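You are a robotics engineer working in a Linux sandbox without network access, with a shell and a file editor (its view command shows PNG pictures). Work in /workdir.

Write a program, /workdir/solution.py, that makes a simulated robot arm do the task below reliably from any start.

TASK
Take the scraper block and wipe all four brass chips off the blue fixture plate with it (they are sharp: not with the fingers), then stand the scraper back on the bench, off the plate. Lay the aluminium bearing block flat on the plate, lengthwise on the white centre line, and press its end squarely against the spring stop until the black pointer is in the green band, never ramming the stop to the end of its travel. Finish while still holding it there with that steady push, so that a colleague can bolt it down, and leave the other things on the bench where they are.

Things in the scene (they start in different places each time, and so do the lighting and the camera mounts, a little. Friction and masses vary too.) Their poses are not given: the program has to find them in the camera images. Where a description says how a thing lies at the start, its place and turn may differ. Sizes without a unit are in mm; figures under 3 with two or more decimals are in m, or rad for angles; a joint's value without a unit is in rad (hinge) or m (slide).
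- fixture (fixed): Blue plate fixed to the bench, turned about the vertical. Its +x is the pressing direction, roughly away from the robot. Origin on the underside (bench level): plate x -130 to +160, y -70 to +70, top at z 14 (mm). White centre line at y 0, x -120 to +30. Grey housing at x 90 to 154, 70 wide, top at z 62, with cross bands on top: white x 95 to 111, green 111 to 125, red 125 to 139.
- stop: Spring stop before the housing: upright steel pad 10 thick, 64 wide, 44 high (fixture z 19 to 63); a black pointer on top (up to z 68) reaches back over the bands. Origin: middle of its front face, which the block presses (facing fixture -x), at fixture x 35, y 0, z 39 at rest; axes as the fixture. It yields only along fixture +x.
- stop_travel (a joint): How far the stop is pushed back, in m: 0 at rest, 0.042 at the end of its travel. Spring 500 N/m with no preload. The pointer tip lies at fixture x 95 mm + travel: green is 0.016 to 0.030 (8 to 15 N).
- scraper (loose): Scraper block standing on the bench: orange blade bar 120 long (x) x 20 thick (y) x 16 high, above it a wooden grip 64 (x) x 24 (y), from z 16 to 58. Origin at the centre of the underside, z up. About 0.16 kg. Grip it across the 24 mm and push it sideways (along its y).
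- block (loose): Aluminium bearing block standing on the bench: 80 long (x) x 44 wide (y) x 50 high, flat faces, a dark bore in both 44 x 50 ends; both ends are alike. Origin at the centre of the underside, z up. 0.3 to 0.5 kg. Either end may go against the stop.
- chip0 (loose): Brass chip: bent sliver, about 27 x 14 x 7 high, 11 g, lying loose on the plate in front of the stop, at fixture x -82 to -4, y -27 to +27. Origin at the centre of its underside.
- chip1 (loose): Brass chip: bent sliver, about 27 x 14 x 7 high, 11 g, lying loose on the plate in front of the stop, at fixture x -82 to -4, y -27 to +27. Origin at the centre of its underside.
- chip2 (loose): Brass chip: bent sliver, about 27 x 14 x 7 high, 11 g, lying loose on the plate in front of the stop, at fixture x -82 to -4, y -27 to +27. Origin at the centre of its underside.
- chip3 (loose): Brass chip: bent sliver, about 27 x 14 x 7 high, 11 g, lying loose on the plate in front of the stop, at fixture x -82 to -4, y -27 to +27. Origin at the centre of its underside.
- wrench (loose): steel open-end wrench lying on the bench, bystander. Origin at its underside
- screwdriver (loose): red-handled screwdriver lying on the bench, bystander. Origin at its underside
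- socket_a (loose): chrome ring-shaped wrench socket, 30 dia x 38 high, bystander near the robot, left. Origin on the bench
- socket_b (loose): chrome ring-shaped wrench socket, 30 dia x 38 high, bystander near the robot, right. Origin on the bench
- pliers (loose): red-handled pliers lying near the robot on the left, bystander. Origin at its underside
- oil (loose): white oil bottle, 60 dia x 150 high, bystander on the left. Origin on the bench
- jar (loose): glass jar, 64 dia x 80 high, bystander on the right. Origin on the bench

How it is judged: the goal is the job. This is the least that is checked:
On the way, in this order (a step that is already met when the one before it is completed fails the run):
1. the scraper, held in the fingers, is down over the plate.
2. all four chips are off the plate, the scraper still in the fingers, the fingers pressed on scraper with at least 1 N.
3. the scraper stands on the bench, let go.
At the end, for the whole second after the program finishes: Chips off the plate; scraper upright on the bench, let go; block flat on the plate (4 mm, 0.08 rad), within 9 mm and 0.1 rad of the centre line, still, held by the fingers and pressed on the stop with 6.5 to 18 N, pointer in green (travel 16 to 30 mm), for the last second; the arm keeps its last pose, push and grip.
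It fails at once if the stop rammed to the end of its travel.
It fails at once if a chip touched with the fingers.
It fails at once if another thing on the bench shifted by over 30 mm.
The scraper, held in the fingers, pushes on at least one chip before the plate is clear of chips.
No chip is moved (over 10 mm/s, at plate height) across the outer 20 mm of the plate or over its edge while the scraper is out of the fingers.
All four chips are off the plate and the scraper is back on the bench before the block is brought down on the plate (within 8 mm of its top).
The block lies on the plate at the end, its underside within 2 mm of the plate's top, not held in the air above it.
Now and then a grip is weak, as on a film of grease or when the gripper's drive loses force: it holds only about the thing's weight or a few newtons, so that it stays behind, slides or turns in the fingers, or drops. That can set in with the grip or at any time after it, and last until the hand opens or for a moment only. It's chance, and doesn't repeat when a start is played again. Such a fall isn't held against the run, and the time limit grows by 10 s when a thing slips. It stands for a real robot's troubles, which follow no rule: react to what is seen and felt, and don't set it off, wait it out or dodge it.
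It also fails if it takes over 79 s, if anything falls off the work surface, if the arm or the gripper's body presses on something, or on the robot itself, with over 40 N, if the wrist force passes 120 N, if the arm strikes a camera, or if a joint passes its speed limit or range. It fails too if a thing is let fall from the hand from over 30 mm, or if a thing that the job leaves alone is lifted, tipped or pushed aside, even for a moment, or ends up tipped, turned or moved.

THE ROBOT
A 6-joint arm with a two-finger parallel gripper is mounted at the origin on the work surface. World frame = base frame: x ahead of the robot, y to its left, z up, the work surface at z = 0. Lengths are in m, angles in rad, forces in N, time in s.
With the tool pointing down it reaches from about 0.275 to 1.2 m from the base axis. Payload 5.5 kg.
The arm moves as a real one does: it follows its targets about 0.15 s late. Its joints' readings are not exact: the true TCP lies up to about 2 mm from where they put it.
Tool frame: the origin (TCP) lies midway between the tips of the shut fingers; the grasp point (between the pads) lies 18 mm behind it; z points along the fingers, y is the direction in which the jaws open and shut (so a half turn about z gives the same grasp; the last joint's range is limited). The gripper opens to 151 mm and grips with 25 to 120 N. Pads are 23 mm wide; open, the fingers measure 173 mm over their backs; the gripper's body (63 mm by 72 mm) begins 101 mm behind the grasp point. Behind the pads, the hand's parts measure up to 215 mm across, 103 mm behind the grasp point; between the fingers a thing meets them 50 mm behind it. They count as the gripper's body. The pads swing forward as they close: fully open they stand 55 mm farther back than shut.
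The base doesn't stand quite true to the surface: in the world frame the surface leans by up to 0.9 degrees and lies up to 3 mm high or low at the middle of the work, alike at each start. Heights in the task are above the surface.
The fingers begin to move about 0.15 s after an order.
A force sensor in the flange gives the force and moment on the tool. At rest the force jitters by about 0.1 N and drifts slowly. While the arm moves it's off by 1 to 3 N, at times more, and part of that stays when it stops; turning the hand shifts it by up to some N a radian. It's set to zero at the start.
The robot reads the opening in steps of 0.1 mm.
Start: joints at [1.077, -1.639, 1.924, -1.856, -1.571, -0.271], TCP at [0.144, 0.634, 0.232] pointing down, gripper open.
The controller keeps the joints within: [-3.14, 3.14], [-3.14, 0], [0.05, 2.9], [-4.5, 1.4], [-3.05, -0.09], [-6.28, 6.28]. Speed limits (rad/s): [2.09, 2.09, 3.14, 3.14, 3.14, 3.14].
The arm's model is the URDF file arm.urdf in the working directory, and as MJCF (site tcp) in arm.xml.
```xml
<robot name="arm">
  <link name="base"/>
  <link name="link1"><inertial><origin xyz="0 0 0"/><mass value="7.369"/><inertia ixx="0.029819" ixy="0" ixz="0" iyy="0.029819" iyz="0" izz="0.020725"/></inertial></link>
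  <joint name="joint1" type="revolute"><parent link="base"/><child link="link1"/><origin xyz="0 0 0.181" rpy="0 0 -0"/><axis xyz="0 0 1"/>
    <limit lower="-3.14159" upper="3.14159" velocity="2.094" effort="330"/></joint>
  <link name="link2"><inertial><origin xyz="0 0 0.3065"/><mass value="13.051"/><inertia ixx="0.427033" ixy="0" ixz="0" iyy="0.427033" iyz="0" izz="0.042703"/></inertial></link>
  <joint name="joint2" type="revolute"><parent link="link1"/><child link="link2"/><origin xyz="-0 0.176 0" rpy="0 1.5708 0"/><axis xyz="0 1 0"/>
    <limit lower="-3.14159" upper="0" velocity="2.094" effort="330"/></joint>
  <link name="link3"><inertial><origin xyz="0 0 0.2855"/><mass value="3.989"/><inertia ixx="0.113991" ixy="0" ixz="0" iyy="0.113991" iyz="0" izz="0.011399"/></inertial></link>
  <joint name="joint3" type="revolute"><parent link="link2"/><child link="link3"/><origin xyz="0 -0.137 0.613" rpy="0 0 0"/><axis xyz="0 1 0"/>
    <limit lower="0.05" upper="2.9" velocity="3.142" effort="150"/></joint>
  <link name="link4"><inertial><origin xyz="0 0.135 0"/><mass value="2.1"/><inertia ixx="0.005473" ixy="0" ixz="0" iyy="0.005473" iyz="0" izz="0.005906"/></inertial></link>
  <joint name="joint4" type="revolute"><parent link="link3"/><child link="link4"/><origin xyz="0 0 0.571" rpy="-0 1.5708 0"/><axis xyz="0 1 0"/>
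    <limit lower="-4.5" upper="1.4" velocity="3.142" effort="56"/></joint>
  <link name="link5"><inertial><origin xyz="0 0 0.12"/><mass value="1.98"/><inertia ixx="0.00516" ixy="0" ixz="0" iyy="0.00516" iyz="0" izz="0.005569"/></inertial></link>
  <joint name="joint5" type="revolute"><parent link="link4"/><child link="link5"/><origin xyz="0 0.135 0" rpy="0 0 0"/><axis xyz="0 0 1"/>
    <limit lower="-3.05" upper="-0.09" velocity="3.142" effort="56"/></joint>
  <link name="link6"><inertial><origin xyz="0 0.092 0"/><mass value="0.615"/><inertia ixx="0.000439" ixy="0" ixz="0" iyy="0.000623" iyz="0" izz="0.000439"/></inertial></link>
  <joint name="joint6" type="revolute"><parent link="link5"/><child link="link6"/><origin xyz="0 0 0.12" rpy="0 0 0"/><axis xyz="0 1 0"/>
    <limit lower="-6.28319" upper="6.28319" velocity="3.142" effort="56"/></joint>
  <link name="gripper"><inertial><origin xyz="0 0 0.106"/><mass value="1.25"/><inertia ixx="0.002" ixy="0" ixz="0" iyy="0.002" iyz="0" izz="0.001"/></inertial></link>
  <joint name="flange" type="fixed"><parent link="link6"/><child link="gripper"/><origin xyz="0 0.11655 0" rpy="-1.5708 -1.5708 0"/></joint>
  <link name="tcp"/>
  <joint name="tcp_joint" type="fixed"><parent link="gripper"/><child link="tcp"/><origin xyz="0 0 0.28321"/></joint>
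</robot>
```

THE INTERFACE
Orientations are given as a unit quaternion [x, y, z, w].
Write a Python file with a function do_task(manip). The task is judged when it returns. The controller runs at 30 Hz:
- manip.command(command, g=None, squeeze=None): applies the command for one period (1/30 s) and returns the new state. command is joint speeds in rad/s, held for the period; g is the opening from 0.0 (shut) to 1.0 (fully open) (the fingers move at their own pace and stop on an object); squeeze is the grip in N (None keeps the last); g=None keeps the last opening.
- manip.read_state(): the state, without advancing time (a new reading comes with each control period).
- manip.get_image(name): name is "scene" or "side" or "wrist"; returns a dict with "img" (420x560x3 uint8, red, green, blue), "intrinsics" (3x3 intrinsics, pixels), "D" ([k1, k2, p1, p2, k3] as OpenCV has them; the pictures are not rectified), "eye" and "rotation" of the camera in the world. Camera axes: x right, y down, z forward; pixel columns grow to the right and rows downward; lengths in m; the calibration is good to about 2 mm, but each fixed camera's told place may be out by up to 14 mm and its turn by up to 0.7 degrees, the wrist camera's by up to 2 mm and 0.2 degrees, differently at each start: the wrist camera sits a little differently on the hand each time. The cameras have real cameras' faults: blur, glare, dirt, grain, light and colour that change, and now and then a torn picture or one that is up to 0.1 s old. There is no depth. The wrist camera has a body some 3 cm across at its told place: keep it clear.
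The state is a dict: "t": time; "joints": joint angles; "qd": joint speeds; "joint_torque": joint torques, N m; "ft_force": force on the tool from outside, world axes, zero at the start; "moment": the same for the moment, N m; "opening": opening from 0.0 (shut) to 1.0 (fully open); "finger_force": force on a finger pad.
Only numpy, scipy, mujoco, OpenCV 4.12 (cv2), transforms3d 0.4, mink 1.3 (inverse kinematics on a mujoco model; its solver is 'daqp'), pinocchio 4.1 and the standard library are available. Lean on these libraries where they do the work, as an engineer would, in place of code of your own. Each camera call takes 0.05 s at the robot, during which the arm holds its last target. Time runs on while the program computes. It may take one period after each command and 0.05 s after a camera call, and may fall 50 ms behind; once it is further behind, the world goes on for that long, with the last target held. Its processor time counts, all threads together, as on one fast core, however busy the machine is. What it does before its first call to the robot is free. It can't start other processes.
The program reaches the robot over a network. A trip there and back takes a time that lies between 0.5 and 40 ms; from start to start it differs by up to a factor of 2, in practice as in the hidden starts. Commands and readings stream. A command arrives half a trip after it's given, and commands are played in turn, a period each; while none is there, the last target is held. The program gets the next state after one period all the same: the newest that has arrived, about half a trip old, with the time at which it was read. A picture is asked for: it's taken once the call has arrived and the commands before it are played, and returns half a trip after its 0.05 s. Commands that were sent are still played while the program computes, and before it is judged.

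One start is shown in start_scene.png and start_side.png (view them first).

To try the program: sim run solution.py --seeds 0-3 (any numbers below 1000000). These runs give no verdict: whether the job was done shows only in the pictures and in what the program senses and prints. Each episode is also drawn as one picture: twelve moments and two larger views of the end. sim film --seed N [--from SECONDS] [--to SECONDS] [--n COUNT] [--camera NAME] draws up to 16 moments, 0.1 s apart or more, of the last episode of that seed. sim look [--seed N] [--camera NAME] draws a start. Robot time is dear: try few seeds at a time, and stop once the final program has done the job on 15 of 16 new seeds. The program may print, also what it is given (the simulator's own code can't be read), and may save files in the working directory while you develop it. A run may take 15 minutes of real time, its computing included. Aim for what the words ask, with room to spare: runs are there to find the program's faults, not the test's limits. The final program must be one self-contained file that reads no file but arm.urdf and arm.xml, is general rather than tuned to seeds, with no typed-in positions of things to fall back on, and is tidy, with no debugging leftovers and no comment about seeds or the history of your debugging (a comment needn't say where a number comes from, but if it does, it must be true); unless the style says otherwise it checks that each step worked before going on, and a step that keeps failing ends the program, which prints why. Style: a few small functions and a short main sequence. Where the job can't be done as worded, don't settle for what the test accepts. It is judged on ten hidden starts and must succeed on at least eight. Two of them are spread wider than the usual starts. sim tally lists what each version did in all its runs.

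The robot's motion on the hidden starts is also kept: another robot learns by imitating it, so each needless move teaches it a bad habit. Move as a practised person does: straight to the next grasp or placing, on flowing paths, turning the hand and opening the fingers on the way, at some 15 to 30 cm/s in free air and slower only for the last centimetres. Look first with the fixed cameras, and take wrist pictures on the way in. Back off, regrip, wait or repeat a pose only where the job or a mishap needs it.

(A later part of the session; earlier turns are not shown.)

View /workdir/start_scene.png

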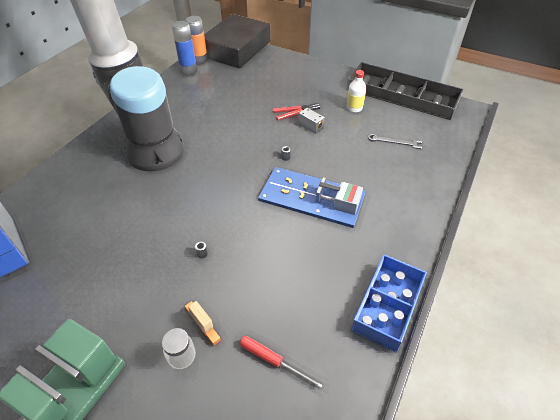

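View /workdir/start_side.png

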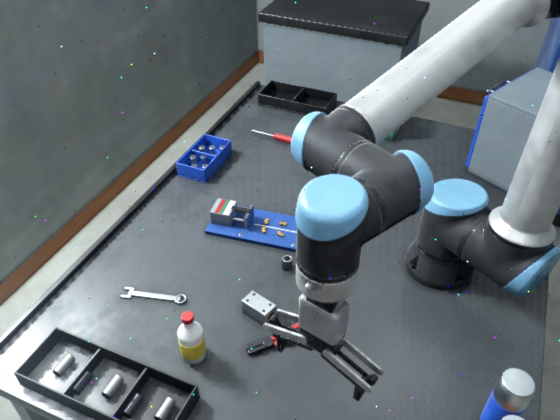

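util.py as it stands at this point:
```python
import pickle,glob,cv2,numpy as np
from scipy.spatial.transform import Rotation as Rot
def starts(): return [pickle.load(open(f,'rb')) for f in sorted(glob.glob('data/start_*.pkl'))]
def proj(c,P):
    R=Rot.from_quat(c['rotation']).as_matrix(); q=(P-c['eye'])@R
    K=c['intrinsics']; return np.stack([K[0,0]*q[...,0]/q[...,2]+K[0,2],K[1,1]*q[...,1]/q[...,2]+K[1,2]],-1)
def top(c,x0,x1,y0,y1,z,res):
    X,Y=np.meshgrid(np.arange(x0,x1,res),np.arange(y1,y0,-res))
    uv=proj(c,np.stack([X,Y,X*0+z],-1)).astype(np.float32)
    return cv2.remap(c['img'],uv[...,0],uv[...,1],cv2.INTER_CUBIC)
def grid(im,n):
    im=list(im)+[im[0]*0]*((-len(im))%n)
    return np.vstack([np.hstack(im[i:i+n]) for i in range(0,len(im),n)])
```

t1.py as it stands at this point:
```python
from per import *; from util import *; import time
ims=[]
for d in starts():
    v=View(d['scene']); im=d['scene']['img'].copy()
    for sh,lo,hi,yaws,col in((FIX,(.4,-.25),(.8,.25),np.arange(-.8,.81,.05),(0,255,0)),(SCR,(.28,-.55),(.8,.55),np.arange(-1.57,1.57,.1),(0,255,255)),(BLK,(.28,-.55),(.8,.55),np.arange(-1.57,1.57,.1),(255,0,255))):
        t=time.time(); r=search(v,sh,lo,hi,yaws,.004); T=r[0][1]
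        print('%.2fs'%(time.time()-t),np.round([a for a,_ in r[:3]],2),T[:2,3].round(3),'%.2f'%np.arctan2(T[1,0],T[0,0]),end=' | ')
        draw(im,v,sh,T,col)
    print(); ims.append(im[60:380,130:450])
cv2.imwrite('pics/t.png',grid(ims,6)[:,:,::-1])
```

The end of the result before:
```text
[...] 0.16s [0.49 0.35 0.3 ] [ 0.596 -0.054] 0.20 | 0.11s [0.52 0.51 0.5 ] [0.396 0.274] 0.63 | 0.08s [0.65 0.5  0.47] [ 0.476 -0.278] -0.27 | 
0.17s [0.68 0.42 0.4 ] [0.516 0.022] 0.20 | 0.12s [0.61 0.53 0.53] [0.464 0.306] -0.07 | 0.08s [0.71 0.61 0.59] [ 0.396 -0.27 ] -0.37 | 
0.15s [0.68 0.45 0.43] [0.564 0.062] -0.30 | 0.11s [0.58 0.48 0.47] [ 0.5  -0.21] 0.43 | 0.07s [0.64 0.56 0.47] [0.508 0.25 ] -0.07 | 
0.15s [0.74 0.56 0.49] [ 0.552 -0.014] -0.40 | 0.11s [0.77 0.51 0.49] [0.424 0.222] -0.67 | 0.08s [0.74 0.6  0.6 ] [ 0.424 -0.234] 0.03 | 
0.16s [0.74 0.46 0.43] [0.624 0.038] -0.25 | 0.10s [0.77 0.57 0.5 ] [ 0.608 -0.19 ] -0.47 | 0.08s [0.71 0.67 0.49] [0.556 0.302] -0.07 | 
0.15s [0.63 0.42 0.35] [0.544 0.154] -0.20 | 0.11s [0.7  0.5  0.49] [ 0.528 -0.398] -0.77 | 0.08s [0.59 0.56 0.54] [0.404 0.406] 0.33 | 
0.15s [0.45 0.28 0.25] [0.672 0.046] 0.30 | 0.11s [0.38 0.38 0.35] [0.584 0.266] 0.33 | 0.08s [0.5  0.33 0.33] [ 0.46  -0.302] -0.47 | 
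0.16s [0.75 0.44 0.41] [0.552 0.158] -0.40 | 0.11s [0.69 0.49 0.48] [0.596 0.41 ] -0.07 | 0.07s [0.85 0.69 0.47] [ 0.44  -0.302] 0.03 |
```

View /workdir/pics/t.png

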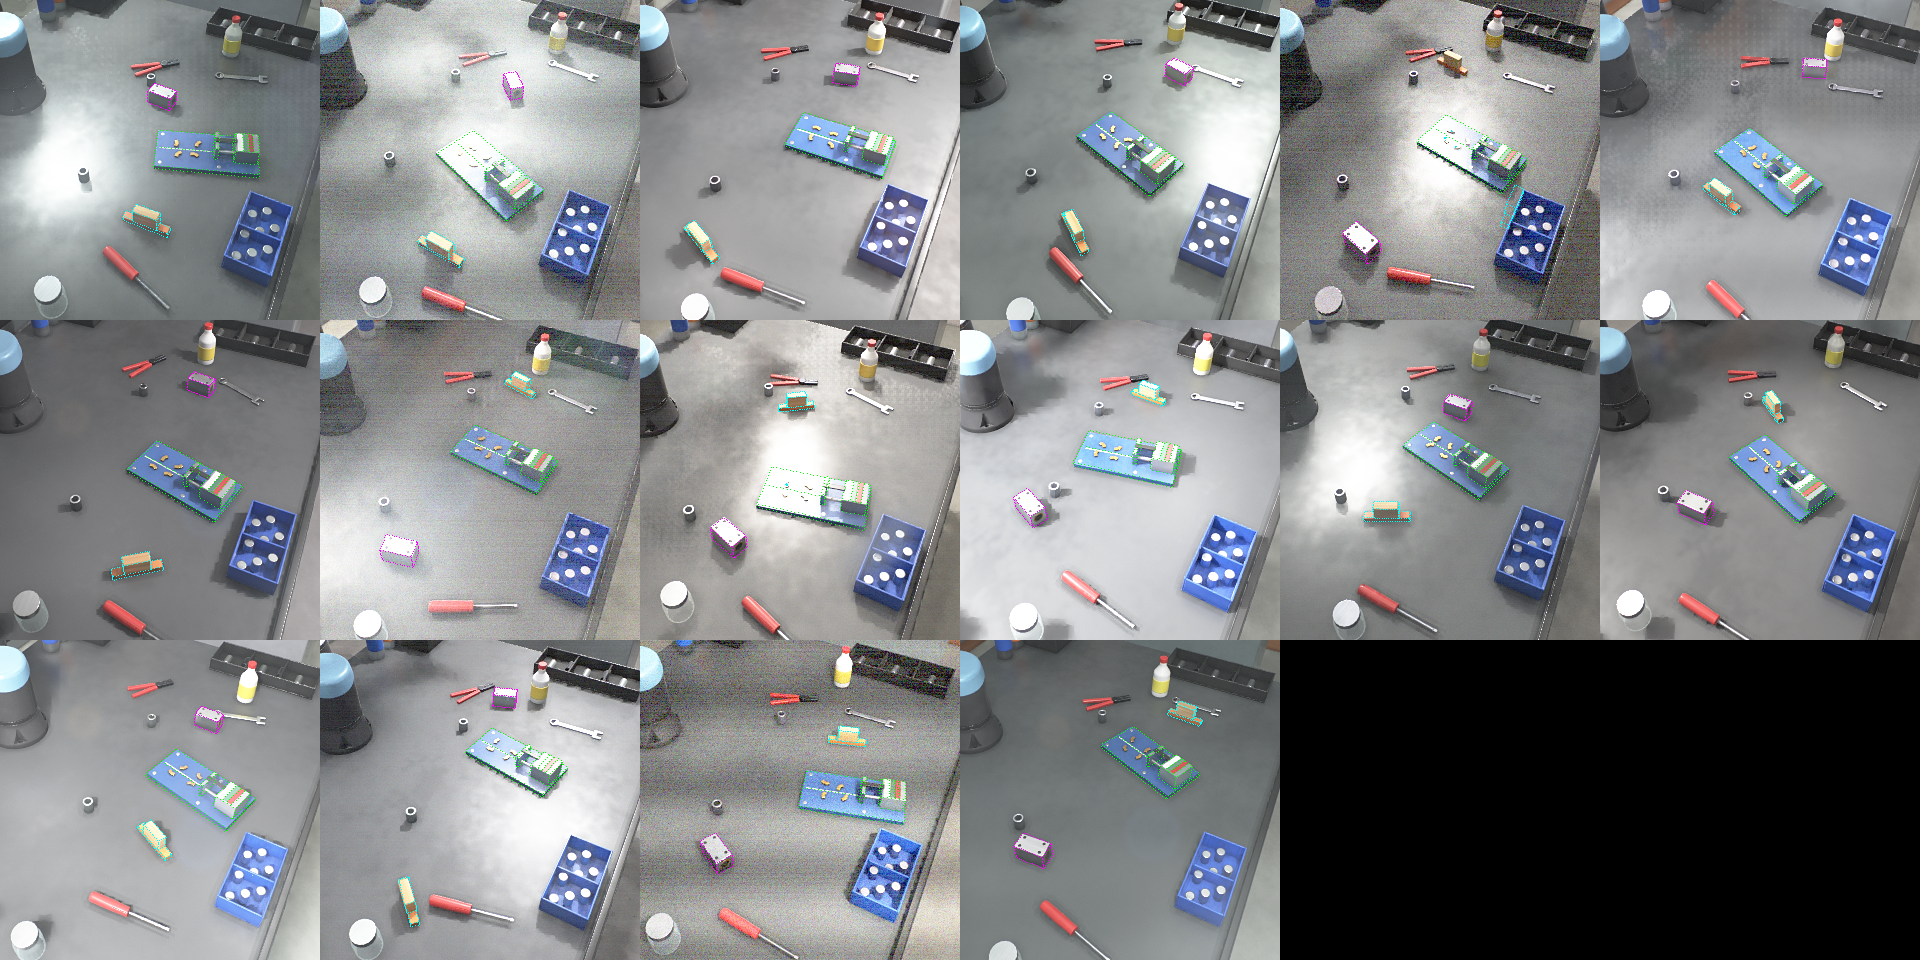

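```bash
cd /workdir; cat > ex_body.py <<'E'
import mujoco, mink, pickle, time
class Arm:
    def __init__(s,m):
        s.m=m; s.model=mujoco.MjModel.from_xml_path('arm.xml'); s.c=mink.Configuration(s.model); s.d=mujoco.MjData(s.model)
        s.task=mink.FrameTask('tcp','site',1,1,lm_damping=1e-6); s.st=m.read_state(); s.c.update(s.st['joints']); s.log=[]; s.pics=[]
        T=s.fk(s.st['joints']); s.x=np.r_[T[:3,3],np.arctan2(T[1,0],T[0,0])]; s.g=1.; s.sq=40; s.tag=''
    def fk(s,q):
        s.d.qpos[:]=q; mujoco.mj_kinematics(s.model,s.d); T=np.eye(4); T[:3,:3]=s.d.site_xmat[0].reshape(3,3); T[:3,3]=s.d.site_xpos[0]; return T
    def step(s,x):
        s.x=x; s.task.set_target(mink.SE3.from_matrix(pose(*x)@np.diag([1,-1,-1,1.]))); q0=s.c.q
        for _ in range(2): s.c.integrate_inplace(mink.solve_ik(s.c,[s.task],1/30,'daqp',1e-8),1/30)
        s.st=s.m.command((s.c.q-q0)*30,g=s.g,squeeze=s.sq); s.log.append(dict(s.st,x=x.copy(),T=s.fk(s.st['joints']),g=s.g,tag=s.tag))
    def go(s,x,T,snap=0):
        x0=s.x.copy(); n=int(T*30)
        for i in range(1,n+1):
            u=i/n; s.step(x0+(np.array(x)-x0)*(3*u*u-2*u**3))
            if snap and i%snap==0: s.snap()
    def wait(s,T):
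        for _ in range(int(T*30)): s.step(s.x)
    def snap(s,n='wrist'):
        c=s.m.get_image(n); s.pics.append(dict(c,name=n,tag=s.tag,st=s.st,st2=s.m.read_state(),T=s.fk(s.st['joints']))); return c
    def touch(s,v,F):
        s.wait(.3); f0=s.st['ft_force'][2]
        for _ in range(150):
            s.step(s.x-[0,0,v/30,0])
            if s.st['ft_force'][2]-f0>F: break
        s.wait(.5)
def xy(T): return np.r_[T[:3,3],np.arctan2(T[1,0],T[0,0])]
def do_task(m):
    a=Arm(m)
    try: run(a)
    finally: pickle.dump((a.log,a.pics),open('/workdir/data/ex.pkl','wb'))
def run(a):
    v=View(a.snap('scene')); Y=np.arange(-1.57,1.57,.1)
    f=xy(search(v,FIX,(.4,-.25),(.8,.25),np.arange(-.8,.81,.05),.004)[0][1]); s=xy(search(v,SCR,(.28,-.55),(.75,.55),Y,.004)[0][1]); b=xy(search(v,BLK,(.28,-.55),(.75,.55),Y,.004)[0][1])
    print(f,s,b); a.g=.45
    a.tag='toblk'; a.go(b+[0,0,.2,0],2.5); a.go(b+[0,0,.09,0],1,10); a.wait(.4); a.tag='blk'; a.snap()
    a.tag='tofix'; a.go(f+[0,0,.14,0],1.5); a.wait(.4); a.tag='fix'; w=View(a.snap())
    f=xy(search(w,FIX,f[:2]-.04,f[:2]+.04,f[3]+np.arange(-.1,.1,.01),.001)[0][1])
    a.tag='toscr'; a.go(s+[0,0,.12,0],1.5,10); a.wait(.4); a.tag='scr'; w=View(a.snap())
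    s=xy(search(w,SCR,s[:2]-.04,s[:2]+.04,s[3]+np.arange(-.2,.2,.02),.001)[0][1]); print(f,s)
    a.tag='down';a.go(s+[0,0,.028,0],1.2); a.wait(.3); a.snap(); a.tag='close'; a.g=0; a.wait(1.2); a.snap()
    a.tag='lift'; a.go(s+[0,0,.12,0],1); a.wait(.4); a.snap()
    F=pose(*f)
    for y in(-.055,.055):
      p=np.r_[(F@[-.06,y,0,1])[:2],0,f[3]]
      a.tag='carry'; a.go(p+[0,0,.10,0],1.5); a.wait(.3); a.snap(); a.go(p+[0,0,.05,0],1); a.tag='touch'; a.touch(.008,3); a.snap(); a.tag='up';a.go(p+[0,0,.10,0],.8)
    a.tag='back'; a.go(s+[0,0,.10,0],1.5); a.go(s+[0,0,.034,0],1); a.tag='touch'; a.touch(.008,3); a.tag='open'; a.g=.4; a.wait(1); a.go(s+[0,0,.12,0],1)
E
cat per.py ex_body.py > ex.py; sim run ex.py --seeds 0; python - <<'E'
from util import *
log,pics=pickle.load(open('data/ex.pkl','rb'))
ims=[]
for p in pics:
    im=p['img'].copy(); cv2.putText(im,p['tag'],(5,20),0,.7,(255,0,0),2); ims.append(im)
cv2.imwrite('pics/t.png',grid(ims[1:],4)[:,:,::-1])
np.set_printoptions(precision=4,suppress=True,linewidth=200)
for l in log:
    if l['tag'] in('close','touch','open','lift'): print(l['tag'],'%.3f'%l['t'],l['x'][2].round(4),l['T'][2,3].round(4),l['ft_force'].round(1),round(l['opening']*151,1),round(l['finger_force'],1))
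E
```

View /workdir/pics/t.png

```text
seed 0: ran (31.52 s, 0.39 s of it while the program computed)
  peaks (forces smoothed over 0.04 s; joint_speed as a share of its limit): {'wrist_N': 18.96, 'joint_speed': 0.35}
  printed:
    [ 0.564 -0.066  0.    -0.4  ] [ 0.576 -0.342  0.    -0.07 ] [ 0.504  0.282  0.    -0.87 ]
    [ 0.568 -0.077  0.    -0.37 ] [ 0.582 -0.349  0.    -0.07 ]
seed 0 drawn, picture: /workdir/pics/film_19_0.png
1 run
close 10.350 0.028 0.028 [ 5.3 -6.5  0. ] 67.9 0.0
close 10.383 0.028 0.028 [ 5.1 -6.3  0.1] 67.9 0.0
close 10.417 0.028 0.028 [ 5.1 -6.3  0.4] 67.9 0.0
close 10.450 0.028 0.028 [ 5.3 -6.2  0. ] 67.9 0.0
close 10.483 0.028 0.028 [ 5.5 -6.3  0.1] 67.4 0.0
close 10.517 0.028 0.028 [ 5.3 -6.1 -0.1] 62.9 0.0
close 10.550 0.028 0.028 [ 5.4 -6.1 -0. ] 57.6 0.0
close 10.583 0.028 0.028 [ 5.3 -6.3 -0.1] 52.3 0.0
close 10.617 0.028 0.028 [ 5.2 -6.2  0.2] 47.0 0.0
close 10.650 0.028 0.028 [ 5.4 -6.1  0.2] 41.7 0.0
close 10.683 0.028 0.028 [ 5.4 -6.1  0. ] 36.2 0.0
close 10.717 0.028 0.028 [ 5.3 -6.2  0.1] 30.9 0.0
close 10.750 0.028 0.028 [ 5.  -6.1  0. ] 25.6 0.0
close 10.783 0.028 0.0283 [ 6.7 -9.7  3.4] 22.4 41.0
close 10.817 0.028 0.0283 [ 5.  -6.6  2.2] 22.4 41.3
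close 10.850 0.028 0.0283 [ 5.  -6.4  3.7] 22.5 41.5
close 10.883 0.028 0.0283 [ 5.  -6.4  4. ] 22.5 41.6
close 10.917 0.028 0.0283 [ 5.1 -6.4  3.8] 22.5 41.6
close 10.950 0.028 0.0283 [ 5.  -6.4  3.8] 22.5 41.6
close 10.983 0.028 0.0283 [ 5.2 -6.4  3.8] 22.5 41.6
close 11.017 0.028 0.0283 [ 5.1 -6.5  3.7] 22.5 41.6
close 11.050 0.028 0.0283 [ 5.  -6.4  3.8] 22.5 41.6
close 11.083 0.028 0.0283 [ 5.1 -6.6  3.6] 22.5 41.6
close 11.117 0.028 0.0283 [ 4.8 -6.5  3.7] 22.5 41.6
close 11.150 0.028 0.0283 [ 5.  -6.4  3.5] 22.5 41.6
close 11.183 0.028 0.0283 [ 5.1 -6.4  3.7] 22.5 41.6
close 11.217 0.028 0.0283 [ 4.8 -6.3  3.3] 22.5 41.6
close 11.250 0.028 0.0283 [ 5.  -6.5  3.7] 22.5 41.6
close 11.283 0.028 0.0283 [ 5.1 -6.6  3.6] 22.5 41.6
close 11.317 0.028 0.0283 [ 4.8 -6.6  3.6] 22.5 41.6
close 11.350 0.028 0.0283 [ 5.  -6.4  3.7] 22.5 41.6
close 11.383 0.028 0.0283 [ 4.8 -6.5  3.7] 22.5 41.6
close 11.417 0.028 0.0283 [ 4.9 -6.7  3.8] 22.5 41.6
close 11.450 0.028 0.0283 [ 4.8 -6.4  3.8] 22.5 41.6
close 11.483 0.028 0.0283 [ 4.9 -6.3  3.6] 22.5 41.6
close 11.517 0.028 0.0283 [ 5.  -6.4  3.9] 22.5 41.6
lift 11.617 0.0283 0.0283 [ 4.9 -6.5  3.6] 22.5 41.6
lift 11.650 0.0292 0.0283 [ 5.3 -6.5  3.1] 22.5 41.5
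lift 11.683 0.0306 0.0284 [ 5.8 -6.8  0.8] 22.4 41.1
lift 11.717 0.0325 0.0284 [ 5.3 -6.4 -1.8] 22.4 40.8
lift 11.750 0.0348 0.0288 [ 5.4 -6.9 -2.1] 22.4 40.8
lift 11.783 0.0376 0.0296 [ 5.9 -6.7 -2.4] 22.4 40.8
lift 11.817 0.0407 0.0308 [ 5.1 -6.7 -2.7] 22.4 40.8
lift 11.850 0.0441 0.0324 [ 5.  -7.1 -2.6] 22.4 40.8
lift 11.883 0.0479 0.0345 [ 5.2 -7.3 -3.2] 22.4 40.8
lift 11.917 0.0519 0.0369 [ 6.6 -6.4 -2.1] 22.4 40.8
lift 11.950 0.056 0.0398 [ 6.9 -7.  -3.3] 22.4 40.8
lift 11.983 0.0604 0.0429 [ 5.4 -7.1 -2.6] 22.4 40.9
lift 12.017 0.0649 0.0464 [ 4.8 -8.  -3.6] 22.4 40.9
lift 12.050 0.0694 0.0501 [ 4.8 -6.2 -3.6] 22.4 40.9
lift 12.083 0.074 0.0541 [ 5.5 -6.1 -2.3] 22.4 40.9
lift 12.117 0.0786 0.0582 [ 5.7 -6.7 -2. ] 22.4 40.9
lift 12.150 0.0831 0.0625 [ 6.5 -6.8 -2.7] 22.4 40.9
lift 12.183 0.0876 0.0669 [ 5.4 -6.3 -2.4] 22.4 40.9
lift 12.217 0.092 0.0713 [ 4.8 -7.  -1.6] 22.4 40.9
lift 12.250 0.0961 0.0758 [ 4.7 -5.  -1.8] 22.4 40.9
lift 12.283 0.1001 0.0803 [ 4.8 -6.1 -2.3] 22.4 40.9
lift 12.317 0.1039 0.0847 [ 5.5 -5.7 -2.2] 22.4 40.9
lift 12.350 0.1073 0.089 [ 5.4 -5.6 -1.7] 22.4 40.9
lift 12.383 0.1104 0.0932 [ 4.2 -6.3 -2. ] 22.4 40.9
lift 12.417 0.1132 0.0972 [ 3.6 -5.4 -2.2] 22.4 40.9
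lift 12.450 0.1155 0.1009 [ 3.9 -6.1 -0.9] 22.4 40.9
lift 12.483 0.1174 0.1044 [ 5.5 -5.7 -0.8] 22.4 40.9
lift 12.517 0.1188 0.1076 [ 5.2 -5.4 -2. ] 22.4 40.9
lift 12.550 0.1197 0.1105 [ 5.1 -5.6 -0.6] 22.4 40.9
lift 12.583 0.12 0.113 [ 5.6 -5.8 -1.5] 22.4 40.9
lift 12.617 0.12 0.115 [ 4.8 -6.1 -0.7] 22.4 40.9
lift 12.650 0.12 0.1166 [ 5.2 -6.1 -1.1] 22.4 40.9
lift 12.683 0.12 0.1177 [ 4.8 -6.8 -1.7] 22.4 40.9
lift 12.717 0.12 0.1185 [ 4.9 -6.4 -2. ] 22.4 40.9
lift 12.750 0.12 0.119 [ 4.7 -6.3 -1.2] 22.4 40.9
lift 12.783 0.12 0.1193 [ 5.2 -5.9 -1.6] 22.4 40.9
lift 12.817 0.12 0.1195 [ 5.4 -6.  -2.2] 22.4 40.9
lift 12.850 0.12 0.1197 [ 5.3 -6.1 -1.8] 22.4 40.9
lift 12.883 0.12 0.1197 [ 5.4 -6.1 -1.8] 22.4 40.9
lift 12.917 0.12 0.1198 [ 5.4 -6.4 -2.1] 22.4 40.9
lift 12.950 0.12 0.1198 [ 5.3 -6.4 -2. ] 22.4 40.9
lift 12.983 0.12 0.1198 [ 5.5 -6.3 -1.8] 22.4 40.9
touch 15.933 0.05 0.0525 [ 4.7 -7.4 -2.5] 22.4 40.9
touch 15.967 0.05 0.0517 [ 4.8 -7.5 -2.4] 22.4 40.9
touch 16.000 0.05 0.0511 [ 4.6 -7.8 -1.7] 22.4 40.9
touch 16.033 0.05 0.0506 [ 5.  -8.1 -1.7] 22.4 40.9
touch 16.067 0.05 0.0504 [ 4.9 -8.2 -1.9] 22.4 40.9
touch 16.100 0.05 0.0502 [ 5.  -7.8 -1.6] 22.4 40.9
touch 16.133 0.05 0.0501 [ 4.4 -7.9 -1.7] 22.4 40.9
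touch 16.167 0.05 0.05 [ 4.6 -8.  -1.6] 22.4 40.9
touch 16.200 0.05 0.05 [ 4.6 -8.1 -1.8] 22.4 40.9
touch 16.233 0.0497 0.0499 [ 4.6 -7.8 -1.6] 22.4 40.9
touch 16.267 0.0495 0.0499 [ 4.6 -8.3 -1.4] 22.4 40.9
touch 16.300 0.0492 0.0498 [ 4.7 -8.2 -1.7] 22.4 40.9
touch 16.333 0.0489 0.0497 [ 4.3 -8.1 -1.3] 22.4 40.9
touch 16.367 0.0487 0.0496 [ 4.2 -8.4 -1.3] 22.4 40.9
touch 16.400 0.0484 0.0494 [ 3.9 -8.4 -1.6] 22.4 40.9
touch 16.433 0.0481 0.0492 [ 4.1 -8.6 -1.5] 22.4 40.9
touch 16.467 0.0479 0.0489 [ 4.4 -8.2 -1.6] 22.4 40.9
touch 16.500 0.0476 0.0487 [ 4.9 -7.9 -1.9] 22.4 40.9
touch 16.533 0.0473 0.0484 [ 4.6 -8.  -1.6] 22.4 40.9
touch 16.567 0.0471 0.0482 [ 5.  -7.8 -1.8] 22.4 40.9
touch 16.600 0.0468 0.0479 [ 4.8 -8.1 -1.6] 22.4 40.9
touch 16.633 0.0465 0.0476 [ 4.6 -7.9 -1.8] 22.4 40.9
touch 16.667 0.0463 0.0474 [ 4.6 -7.7 -1.7] 22.4 40.9
touch 16.700 0.046 0.0471 [ 4.3 -7.7 -1.9] 22.4 40.9
touch 16.733 0.0457 0.0468 [ 4.6 -7.5 -1.7] 22.4 40.9
touch 16.767 0.0455 0.0466 [ 4.3 -8.1 -2.1] 22.4 40.9
touch 16.800 0.0452 0.0463 [ 4.9 -8.  -2.1] 22.4 40.9
touch 16.833 0.0449 0.046 [ 4.7 -7.9 -2.2] 22.4 40.9
touch 16.867 0.0447 0.0458 [ 5.  -8.1 -1.9] 22.4 40.9
touch 16.900 0.0444 0.0455 [ 5.4 -8.2 -1.7] 22.4 40.9
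touch 16.933 0.0441 0.0452 [ 5.3 -8.8 -2. ] 22.4 40.9
touch 16.967 0.0439 0.045 [ 4.5 -8.9 -2. ] 22.4 40.9
touch 17.000 0.0436 0.0447 [ 4.9 -8.9 -1.8] 22.4 40.9
touch 17.033 0.0433 0.0444 [ 4.8 -8.7 -1.2] 22.4 40.9
touch 17.067 0.0431 0.0442 [ 4.9 -8.7 -1.5] 22.4 40.9
touch 17.100 0.0428 0.0439 [ 5.2 -8.2 -1.2] 22.4 40.9
touch 17.133 0.0425 0.0436 [ 4.8 -8.4 -1. ] 22.4 40.9
touch 17.167 0.0423 0.0434 [ 4.  -8.2  1.3] 22.5 41.3
touch 17.200 0.0423 0.0433 [ 2.2 -7.   9.9] 22.5 42.5
touch 17.233 0.0423 0.0432 [ 1.5 -6.9 12.8] 22.5 42.9
touch 17.267 0.0423 0.0432 [ 1.  -6.4 14.4] 22.5 43.1
touch 17.300 0.0423 0.0432 [ 0.5 -6.3 15.8] 22.5 43.3
touch 17.333 0.0423 0.0432 [ 0.5 -6.2 16.4] 22.5 43.4
touch 17.367 0.0423 0.0432 [ 0.3 -6.3 16.9] 22.5 43.5
touch 17.400 0.0423 0.0432 [ 0.  -6.4 17.3] 22.5 43.5
touch 17.433 0.0423 0.0432 [ 0.3 -6.4 17.2] 22.5 43.5
touch 17.467 0.0423 0.0432 [ 0.3 -6.7 17.6] 22.5 43.6
touch 17.500 0.0423 0.0432 [-0.1 -6.6 17.6] 22.5 43.6
touch 17.533 0.0423 0.0432 [ 0.2 -6.5 17.2] 22.5 43.6
touch 17.567 0.0423 0.0432 [ 0.  -6.4 17.1] 22.5 43.6
touch 17.600 0.0423 0.0432 [-0.  -6.7 17.4] 22.5 43.6
touch 17.633 0.0423 0.0432 [ 0.  -6.3 17.5] 22.5 43.6
touch 17.667 0.0423 0.0432 [-0.1 -6.6 17.8] 22.5 43.6
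touch 21.417 0.05 0.0525 [ 5.1 -7.6 -1.5] 22.4 40.9
touch 21.450 0.05 0.0517 [ 4.8 -7.8 -2.4] 22.4 40.9
touch 21.483 0.05 0.051 [ 4.5 -7.8 -2.3] 22.4 40.9
touch 21.517 0.05 0.0506 [ 4.6 -7.9 -2.2] 22.4 40.9
touch 21.550 0.05 0.0504 [ 4.3 -7.4 -2.3] 22.4 40.9
touch 21.583 0.05 0.0502 [ 4.7 -7.8 -2.6] 22.4 40.9
touch 21.617 0.05 0.0501 [ 4.9 -7.9 -2.4] 22.4 40.9
touch 21.650 0.05 0.05 [ 5.  -7.6 -2.4] 22.4 40.9
touch 21.683 0.05 0.05 [ 5.  -7.8 -2.7] 22.4 40.9
touch 21.717 0.0497 0.0499 [ 5.2 -7.9 -2.4] 22.4 40.9
touch 21.750 0.0495 0.0499 [ 4.9 -7.4 -2.4] 22.4 40.9
touch 21.783 0.0492 0.0498 [ 5.2 -7.7 -2.2] 22.4 40.9
touch 21.817 0.0489 0.0497 [ 5.3 -7.7 -2.1] 22.4 40.9
touch 21.850 0.0487 0.0496 [ 5.4 -7.9 -1.7] 22.4 40.9
touch 21.883 0.0484 0.0494 [ 4.9 -8.1 -1.5] 22.4 40.9
touch 21.917 0.0481 0.0492 [ 4.8 -8.  -1.3] 22.4 40.9
touch 21.950 0.0479 0.0489 [ 4.8 -8.  -1.9] 22.4 40.9
touch 21.983 0.0476 0.0487 [ 4.4 -8.  -1.7] 22.4 40.9
touch 22.017 0.0473 0.0484 [ 4.8 -8.  -2. ] 22.4 40.9
touch 22.050 0.0471 0.0482 [ 4.4 -8.  -1.5] 22.4 40.9
touch 22.083 0.0468 0.0479 [ 4.8 -8.2 -1.4] 22.4 40.9
touch 22.117 0.0465 0.0476 [ 4.9 -8.3 -1.7] 22.4 40.9
touch 22.150 0.0463 0.0474 [ 4.5 -7.9 -2.1] 22.4 40.9
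touch 22.183 0.046 0.0471 [ 4.7 -8.2 -2.1] 22.4 40.9
touch 22.217 0.0457 0.0468 [ 4.7 -8.1 -1.9] 22.4 40.9
touch 22.250 0.0455 0.0466 [ 4.2 -8.2 -2. ] 22.4 40.9
touch 22.283 0.0452 0.0463 [ 4.5 -8.  -1.9] 22.4 40.9
touch 22.317 0.0449 0.046 [ 4.7 -7.7 -1.5] 22.4 40.9
touch 22.350 0.0447 0.0458 [ 4.6 -7.6 -1.9] 22.4 40.9
touch 22.383 0.0444 0.0455 [ 4.8 -7.7 -1.7] 22.4 40.9
touch 22.417 0.0441 0.0452 [ 4.6 -7.8 -1.7] 22.4 40.9
touch 22.450 0.0439 0.045 [ 4.9 -7.7 -1.6] 22.4 40.9
touch 22.483 0.0436 0.0447 [ 4.5 -8.2 -1.5] 22.4 40.9
touch 22.517 0.0433 0.0444 [ 4.8 -7.3 -1.5] 22.4 40.9
touch 22.550 0.0431 0.0442 [ 4.7 -8.2 -2.2] 22.4 40.9
touch 22.583 0.0428 0.0439 [ 4.7 -8.2 -1.6] 22.4 40.9
touch 22.617 0.0425 0.0436 [ 4.4 -8.3 -1.5] 22.4 40.9
touch 22.650 0.0423 0.0434 [ 4.5 -8.5 -1.7] 22.4 40.9
touch 22.683 0.042 0.0431 [ 3.1 -7.9  4.6] 22.5 42.0
touch 22.717 0.042 0.043 [ 2.1 -7.5  9.4] 22.5 42.5
touch 22.750 0.042 0.043 [ 1.6 -6.9 12. ] 22.5 42.8
touch 22.783 0.042 0.043 [ 1.1 -6.9 14. ] 22.5 43.1
touch 22.817 0.042 0.0429 [ 1.  -6.  15.3] 22.5 43.3
touch 22.850 0.042 0.0429 [ 0.6 -6.1 16.4] 22.5 43.4
touch 22.883 0.042 0.0429 [ 0.3 -6.  16.9] 22.5 43.5
touch 22.917 0.042 0.0429 [ 0.2 -6.2 17.3] 22.5 43.5
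touch 22.950 0.042 0.0429 [ 0.2 -6.1 17.4] 22.5 43.5
touch 22.983 0.042 0.0429 [ 0.1 -6.3 17.4] 22.5 43.6
touch 23.017 0.042 0.0429 [ 0.1 -6.3 17.8] 22.5 43.6
touch 23.050 0.042 0.0429 [-0.1 -6.4 17.9] 22.5 43.6
touch 23.083 0.042 0.0429 [-0.1 -6.3 17.7] 22.5 43.6
touch 23.117 0.042 0.0429 [ 0.1 -6.4 17.8] 22.5 43.6
touch 23.150 0.042 0.0429 [-0.1 -6.2 17.9] 22.5 43.6
touch 23.183 0.042 0.0429 [-0.4 -6.4 18. ] 22.5 43.6
touch 26.583 0.034 0.0373 [ 4.7 -7.  -2.2] 22.4 40.9
touch 26.617 0.034 0.0362 [ 4.3 -6.7 -2.6] 22.4 40.9
touch 26.650 0.034 0.0354 [ 4.8 -6.6 -2.5] 22.4 40.9
touch 26.683 0.034 0.0348 [ 4.5 -6.4 -2.3] 22.4 40.9
touch 26.717 0.034 0.0345 [ 4.7 -6.7 -2.2] 22.4 40.9
touch 26.750 0.034 0.0342 [ 5.  -7.  -2.2] 22.4 40.9
touch 26.783 0.034 0.0341 [ 5.1 -7.3 -2. ] 22.4 40.9
touch 26.817 0.034 0.034 [ 5.  -7.  -1.8] 22.4 40.9
touch 26.850 0.034 0.0339 [ 4.6 -6.9 -1.9] 22.4 40.9
touch 26.883 0.0337 0.0339 [ 4.8 -7.1 -1.9] 22.4 40.9
touch 26.917 0.0335 0.0339 [ 4.9 -7.  -2. ] 22.4 40.9
touch 26.950 0.0332 0.0338 [ 4.8 -7.1 -1.9] 22.4 40.9
touch 26.983 0.0329 0.0337 [ 4.6 -7.2 -1.9] 22.4 40.9
touch 27.017 0.0327 0.0336 [ 5.2 -7.2 -1.5] 22.4 40.9
touch 27.050 0.0324 0.0334 [ 4.9 -7.  -1.9] 22.4 40.9
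touch 27.083 0.0321 0.0331 [ 5.3 -7.  -2.1] 22.4 40.9
touch 27.117 0.0319 0.0329 [ 5.5 -6.6 -2.4] 22.4 40.9
touch 27.150 0.0316 0.0326 [ 5.5 -7.  -1.9] 22.4 40.9
touch 27.183 0.0313 0.0324 [ 5.3 -6.7 -1.8] 22.4 40.9
touch 27.217 0.0311 0.0321 [ 5.1 -6.4 -2. ] 22.4 40.9
touch 27.250 0.0308 0.0319 [ 5.6 -6.6 -2.2] 22.4 40.9
touch 27.283 0.0305 0.0316 [ 5.7 -6.4 -2.3] 22.4 40.9
touch 27.317 0.0303 0.0313 [ 5.7 -6.3 -2.5] 22.4 40.9
touch 27.350 0.03 0.0311 [ 5.6 -6.6 -2.4] 22.4 40.9
touch 27.383 0.0297 0.0308 [ 5.5 -6.5 -2.2] 22.4 40.9
touch 27.417 0.0295 0.0305 [ 5.6 -6.4 -1.6] 22.4 40.9
touch 27.450 0.0292 0.0303 [ 5.6 -6.5 -1.5] 22.4 40.9
touch 27.483 0.0289 0.03 [ 5.2 -6.3 -1.4] 22.4 40.9
touch 27.517 0.0287 0.0298 [ 5.6 -5.9 -1.3] 22.4 40.9
touch 27.550 0.0284 0.0295 [ 5.2 -6.1 -1.7] 22.4 40.9
touch 27.583 0.0281 0.0292 [ 5.3 -6.1 -1.3] 22.4 40.9
touch 27.617 0.0279 0.0289 [ 5.  -5.9 -1.5] 22.4 40.9
touch 27.650 0.0276 0.0287 [ 4.9 -6.3 -1.6] 22.4 40.9
touch 27.683 0.0273 0.0284 [ 4.9 -6.3 -2.2] 22.4 40.9
touch 27.717 0.0271 0.0283 [ 2.9 -4.7  7. ] 22.5 42.2
touch 27.750 0.0271 0.0282 [ 2.1 -4.7 10.7] 22.5 42.6
touch 27.783 0.0271 0.0282 [ 1.5 -3.9 13.6] 22.5 43.0
touch 27.817 0.0271 0.0282 [ 1.2 -3.9 15.2] 22.5 43.2
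touch 27.850 0.0271 0.0282 [ 0.5 -3.6 16.2] 22.5 43.4
touch 27.883 0.0271 0.0282 [ 0.6 -3.4 16.5] 22.5 43.5
touch 27.917 0.0271 0.0282 [ 0.7 -3.5 17.2] 22.5 43.5
touch 27.950 0.0271 0.0282 [ 0.5 -3.6 17.5] 22.5 43.5
touch 27.983 0.0271 0.0282 [ 0.1 -3.5 17.4] 22.5 43.5
touch 28.017 0.0271 0.0282 [ 0.3 -3.2 17.4] 22.5 43.6
touch 28.050 0.0271 0.0282 [ 0.2 -3.4 17.7] 22.5 43.6
touch 28.083 0.0271 0.0282 [ 0.7 -3.3 17.5] 22.5 43.6
touch 28.117 0.0271 0.0281 [ 0.1 -3.3 17.7] 22.5 43.6
touch 28.150 0.0271 0.0282 [ 0.4 -3.4 17.4] 22.5 43.6
touch 28.183 0.0271 0.0282 [ 0.3 -3.3 17.7] 22.5 43.6
touch 28.217 0.0271 0.0282 [ 0.1 -3.1 17.7] 22.5 43.6
open 28.250 0.0271 0.0282 [ 0.3 -3.3 17.6] 22.5 43.6
open 28.283 0.0271 0.0282 [ 0.  -3.1 17.9] 22.5 43.6
open 28.317 0.0271 0.0281 [ 0.1 -3.  17.6] 22.5 43.6
open 28.350 0.0271 0.0282 [ 0.2 -3.4 17.7] 22.5 43.6
open 28.383 0.0271 0.0282 [ 6.2 -8.   2.1] 23.1 26.9
open 28.417 0.0271 0.0277 [ 3.7 -6.1  0.3] 27.5 0.0
open 28.450 0.0271 0.0274 [ 4.2 -6.1 -0.5] 32.8 0.0
open 28.483 0.0271 0.0272 [ 4.7 -6.4 -0.2] 38.1 0.0
open 28.517 0.0271 0.0271 [ 4.8 -6.7 -0.1] 43.4 0.0
open 28.550 0.0271 0.0271 [ 5.1 -6.4 -0.3] 48.8 0.0
open 28.583 0.0271 0.0271 [ 5.2 -6.3 -0.2] 54.2 0.0
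open 28.617 0.0271 0.0271 [ 5.  -6.3 -0.1] 59.2 0.0
open 28.650 0.0271 0.0271 [ 5.3 -6.7 -0.2] 60.3 0.0
open 28.683 0.0271 0.0271 [ 4.9 -6.4 -0.3] 60.4 0.0
open 28.717 0.0271 0.0271 [ 5.2 -6.4 -0.1] 60.4 0.0
open 28.750 0.0271 0.0271 [ 4.9 -6.5 -0.4] 60.4 0.0
open 28.783 0.0271 0.0271 [ 5.1 -6.4 -0.2] 60.4 0.0
open 28.817 0.0271 0.0271 [ 5.2 -6.5 -0.4] 60.4 0.0
open 28.850 0.0271 0.0271 [ 5.3 -6.4 -0.3] 60.4 0.0
open 28.883 0.0271 0.0271 [ 5.2 -6.6 -0.1] 60.4 0.0
open 28.917 0.0271 0.0271 [ 5.  -6.6 -0.3] 60.4 0.0
open 28.950 0.0271 0.0271 [ 5.2 -6.4 -0.3] 60.4 0.0
open 28.983 0.0271 0.0271 [ 5.2 -6.3 -0.2] 60.4 0.0
open 29.017 0.0271 0.0271 [ 5.3 -6.3  0.1] 60.4 0.0
open 29.050 0.0271 0.0271 [ 4.8 -6.2 -0.2] 60.4 0.0
open 29.083 0.0271 0.0271 [ 5.  -6.4 -0.1] 60.4 0.0
open 29.117 0.0271 0.0271 [ 5.3 -6.4 -0.3] 60.4 0.0
open 29.150 0.0271 0.0271 [ 5.2 -6.5 -0.3] 60.4 0.0
open 29.183 0.0271 0.0271 [ 4.8 -6.3 -0.3] 60.4 0.0
open 29.217 0.0271 0.0271 [ 5.3 -6.4 -0.7] 60.4 0.0
open 29.250 0.0274 0.0271 [ 4.8 -6.2 -0.2] 60.4 0.0
open 29.283 0.0283 0.0271 [ 5.1 -6.7 -0.5] 60.4 0.0
open 29.317 0.0297 0.0271 [ 5.1 -6.4 -0.2] 60.4 0.0
open 29.350 0.0316 0.0274 [ 5.1 -6.2  0. ] 60.4 0.0
open 29.383 0.034 0.0279 [ 5.  -6.7 -1. ] 60.4 0.0
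open 29.417 0.0367 0.0287 [ 5.2 -6.7 -0.6] 60.4 0.0
open 29.450 0.0399 0.03 [ 5.  -6.4 -1. ] 60.4 0.0
open 29.483 0.0434 0.0317 [ 5.5 -6.3 -1.4] 60.4 0.0
open 29.517 0.0471 0.0337 [ 4.1 -5.1 -1.1] 60.4 0.0
open 29.550 0.0512 0.0362 [ 4.4 -5.2 -1.7] 60.4 0.0
open 29.583 0.0554 0.0391 [ 3.8 -5.7 -1.5] 60.4 0.0
open 29.617 0.0598 0.0423 [ 4.5 -5.2 -2.4] 60.4 0.0
open 29.650 0.0643 0.0458 [ 5.3 -6.2 -2.4] 60.4 0.0
open 29.683 0.0689 0.0496 [ 4.9 -6.  -1.9] 60.4 0.0
open 29.717 0.0735 0.0536 [ 5.1 -6.1 -1.8] 60.4 0.0
open 29.750 0.0782 0.0577 [ 4.7 -5.  -0.1] 60.4 0.0
open 29.783 0.0828 0.0621 [ 4.2 -4.4  0.5] 60.4 0.0
open 29.817 0.0873 0.0665 [ 4.7 -4.8 -0.8] 60.4 0.0
open 29.850 0.0917 0.071 [ 5.8 -5.6 -1.4] 60.4 0.0
open 29.883 0.0959 0.0755 [ 5.3 -6.1 -1. ] 60.4 0.0
open 29.917 0.0999 0.08 [ 5.5 -5.6 -1.2] 60.4 0.0
open 29.950 0.1037 0.0845 [ 5.3 -5.5 -1. ] 60.4 0.0
open 29.983 0.1072 0.0888 [ 6.3 -5.6 -0.6] 60.4 0.0
open 30.017 0.1103 0.0931 [ 5.3 -6.5 -0.9] 60.4 0.0
open 30.050 0.1131 0.0971 [ 5.6 -6.8 -0.5] 60.4 0.0
open 30.083 0.1155 0.1009 [ 5.5 -6.6  0.2] 60.4 0.0
open 30.117 0.1174 0.1044 [ 4.5 -6.4  1.1] 60.4 0.0
open 30.150 0.1188 0.1077 [ 4.5 -6.4  0.8] 60.4 0.0
open 30.183 0.1197 0.1106 [ 5.2 -6.8  1.1] 60.4 0.0
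open 30.217 0.12 0.1131 [ 4.9 -6.7  0.2] 60.4 0.0
```

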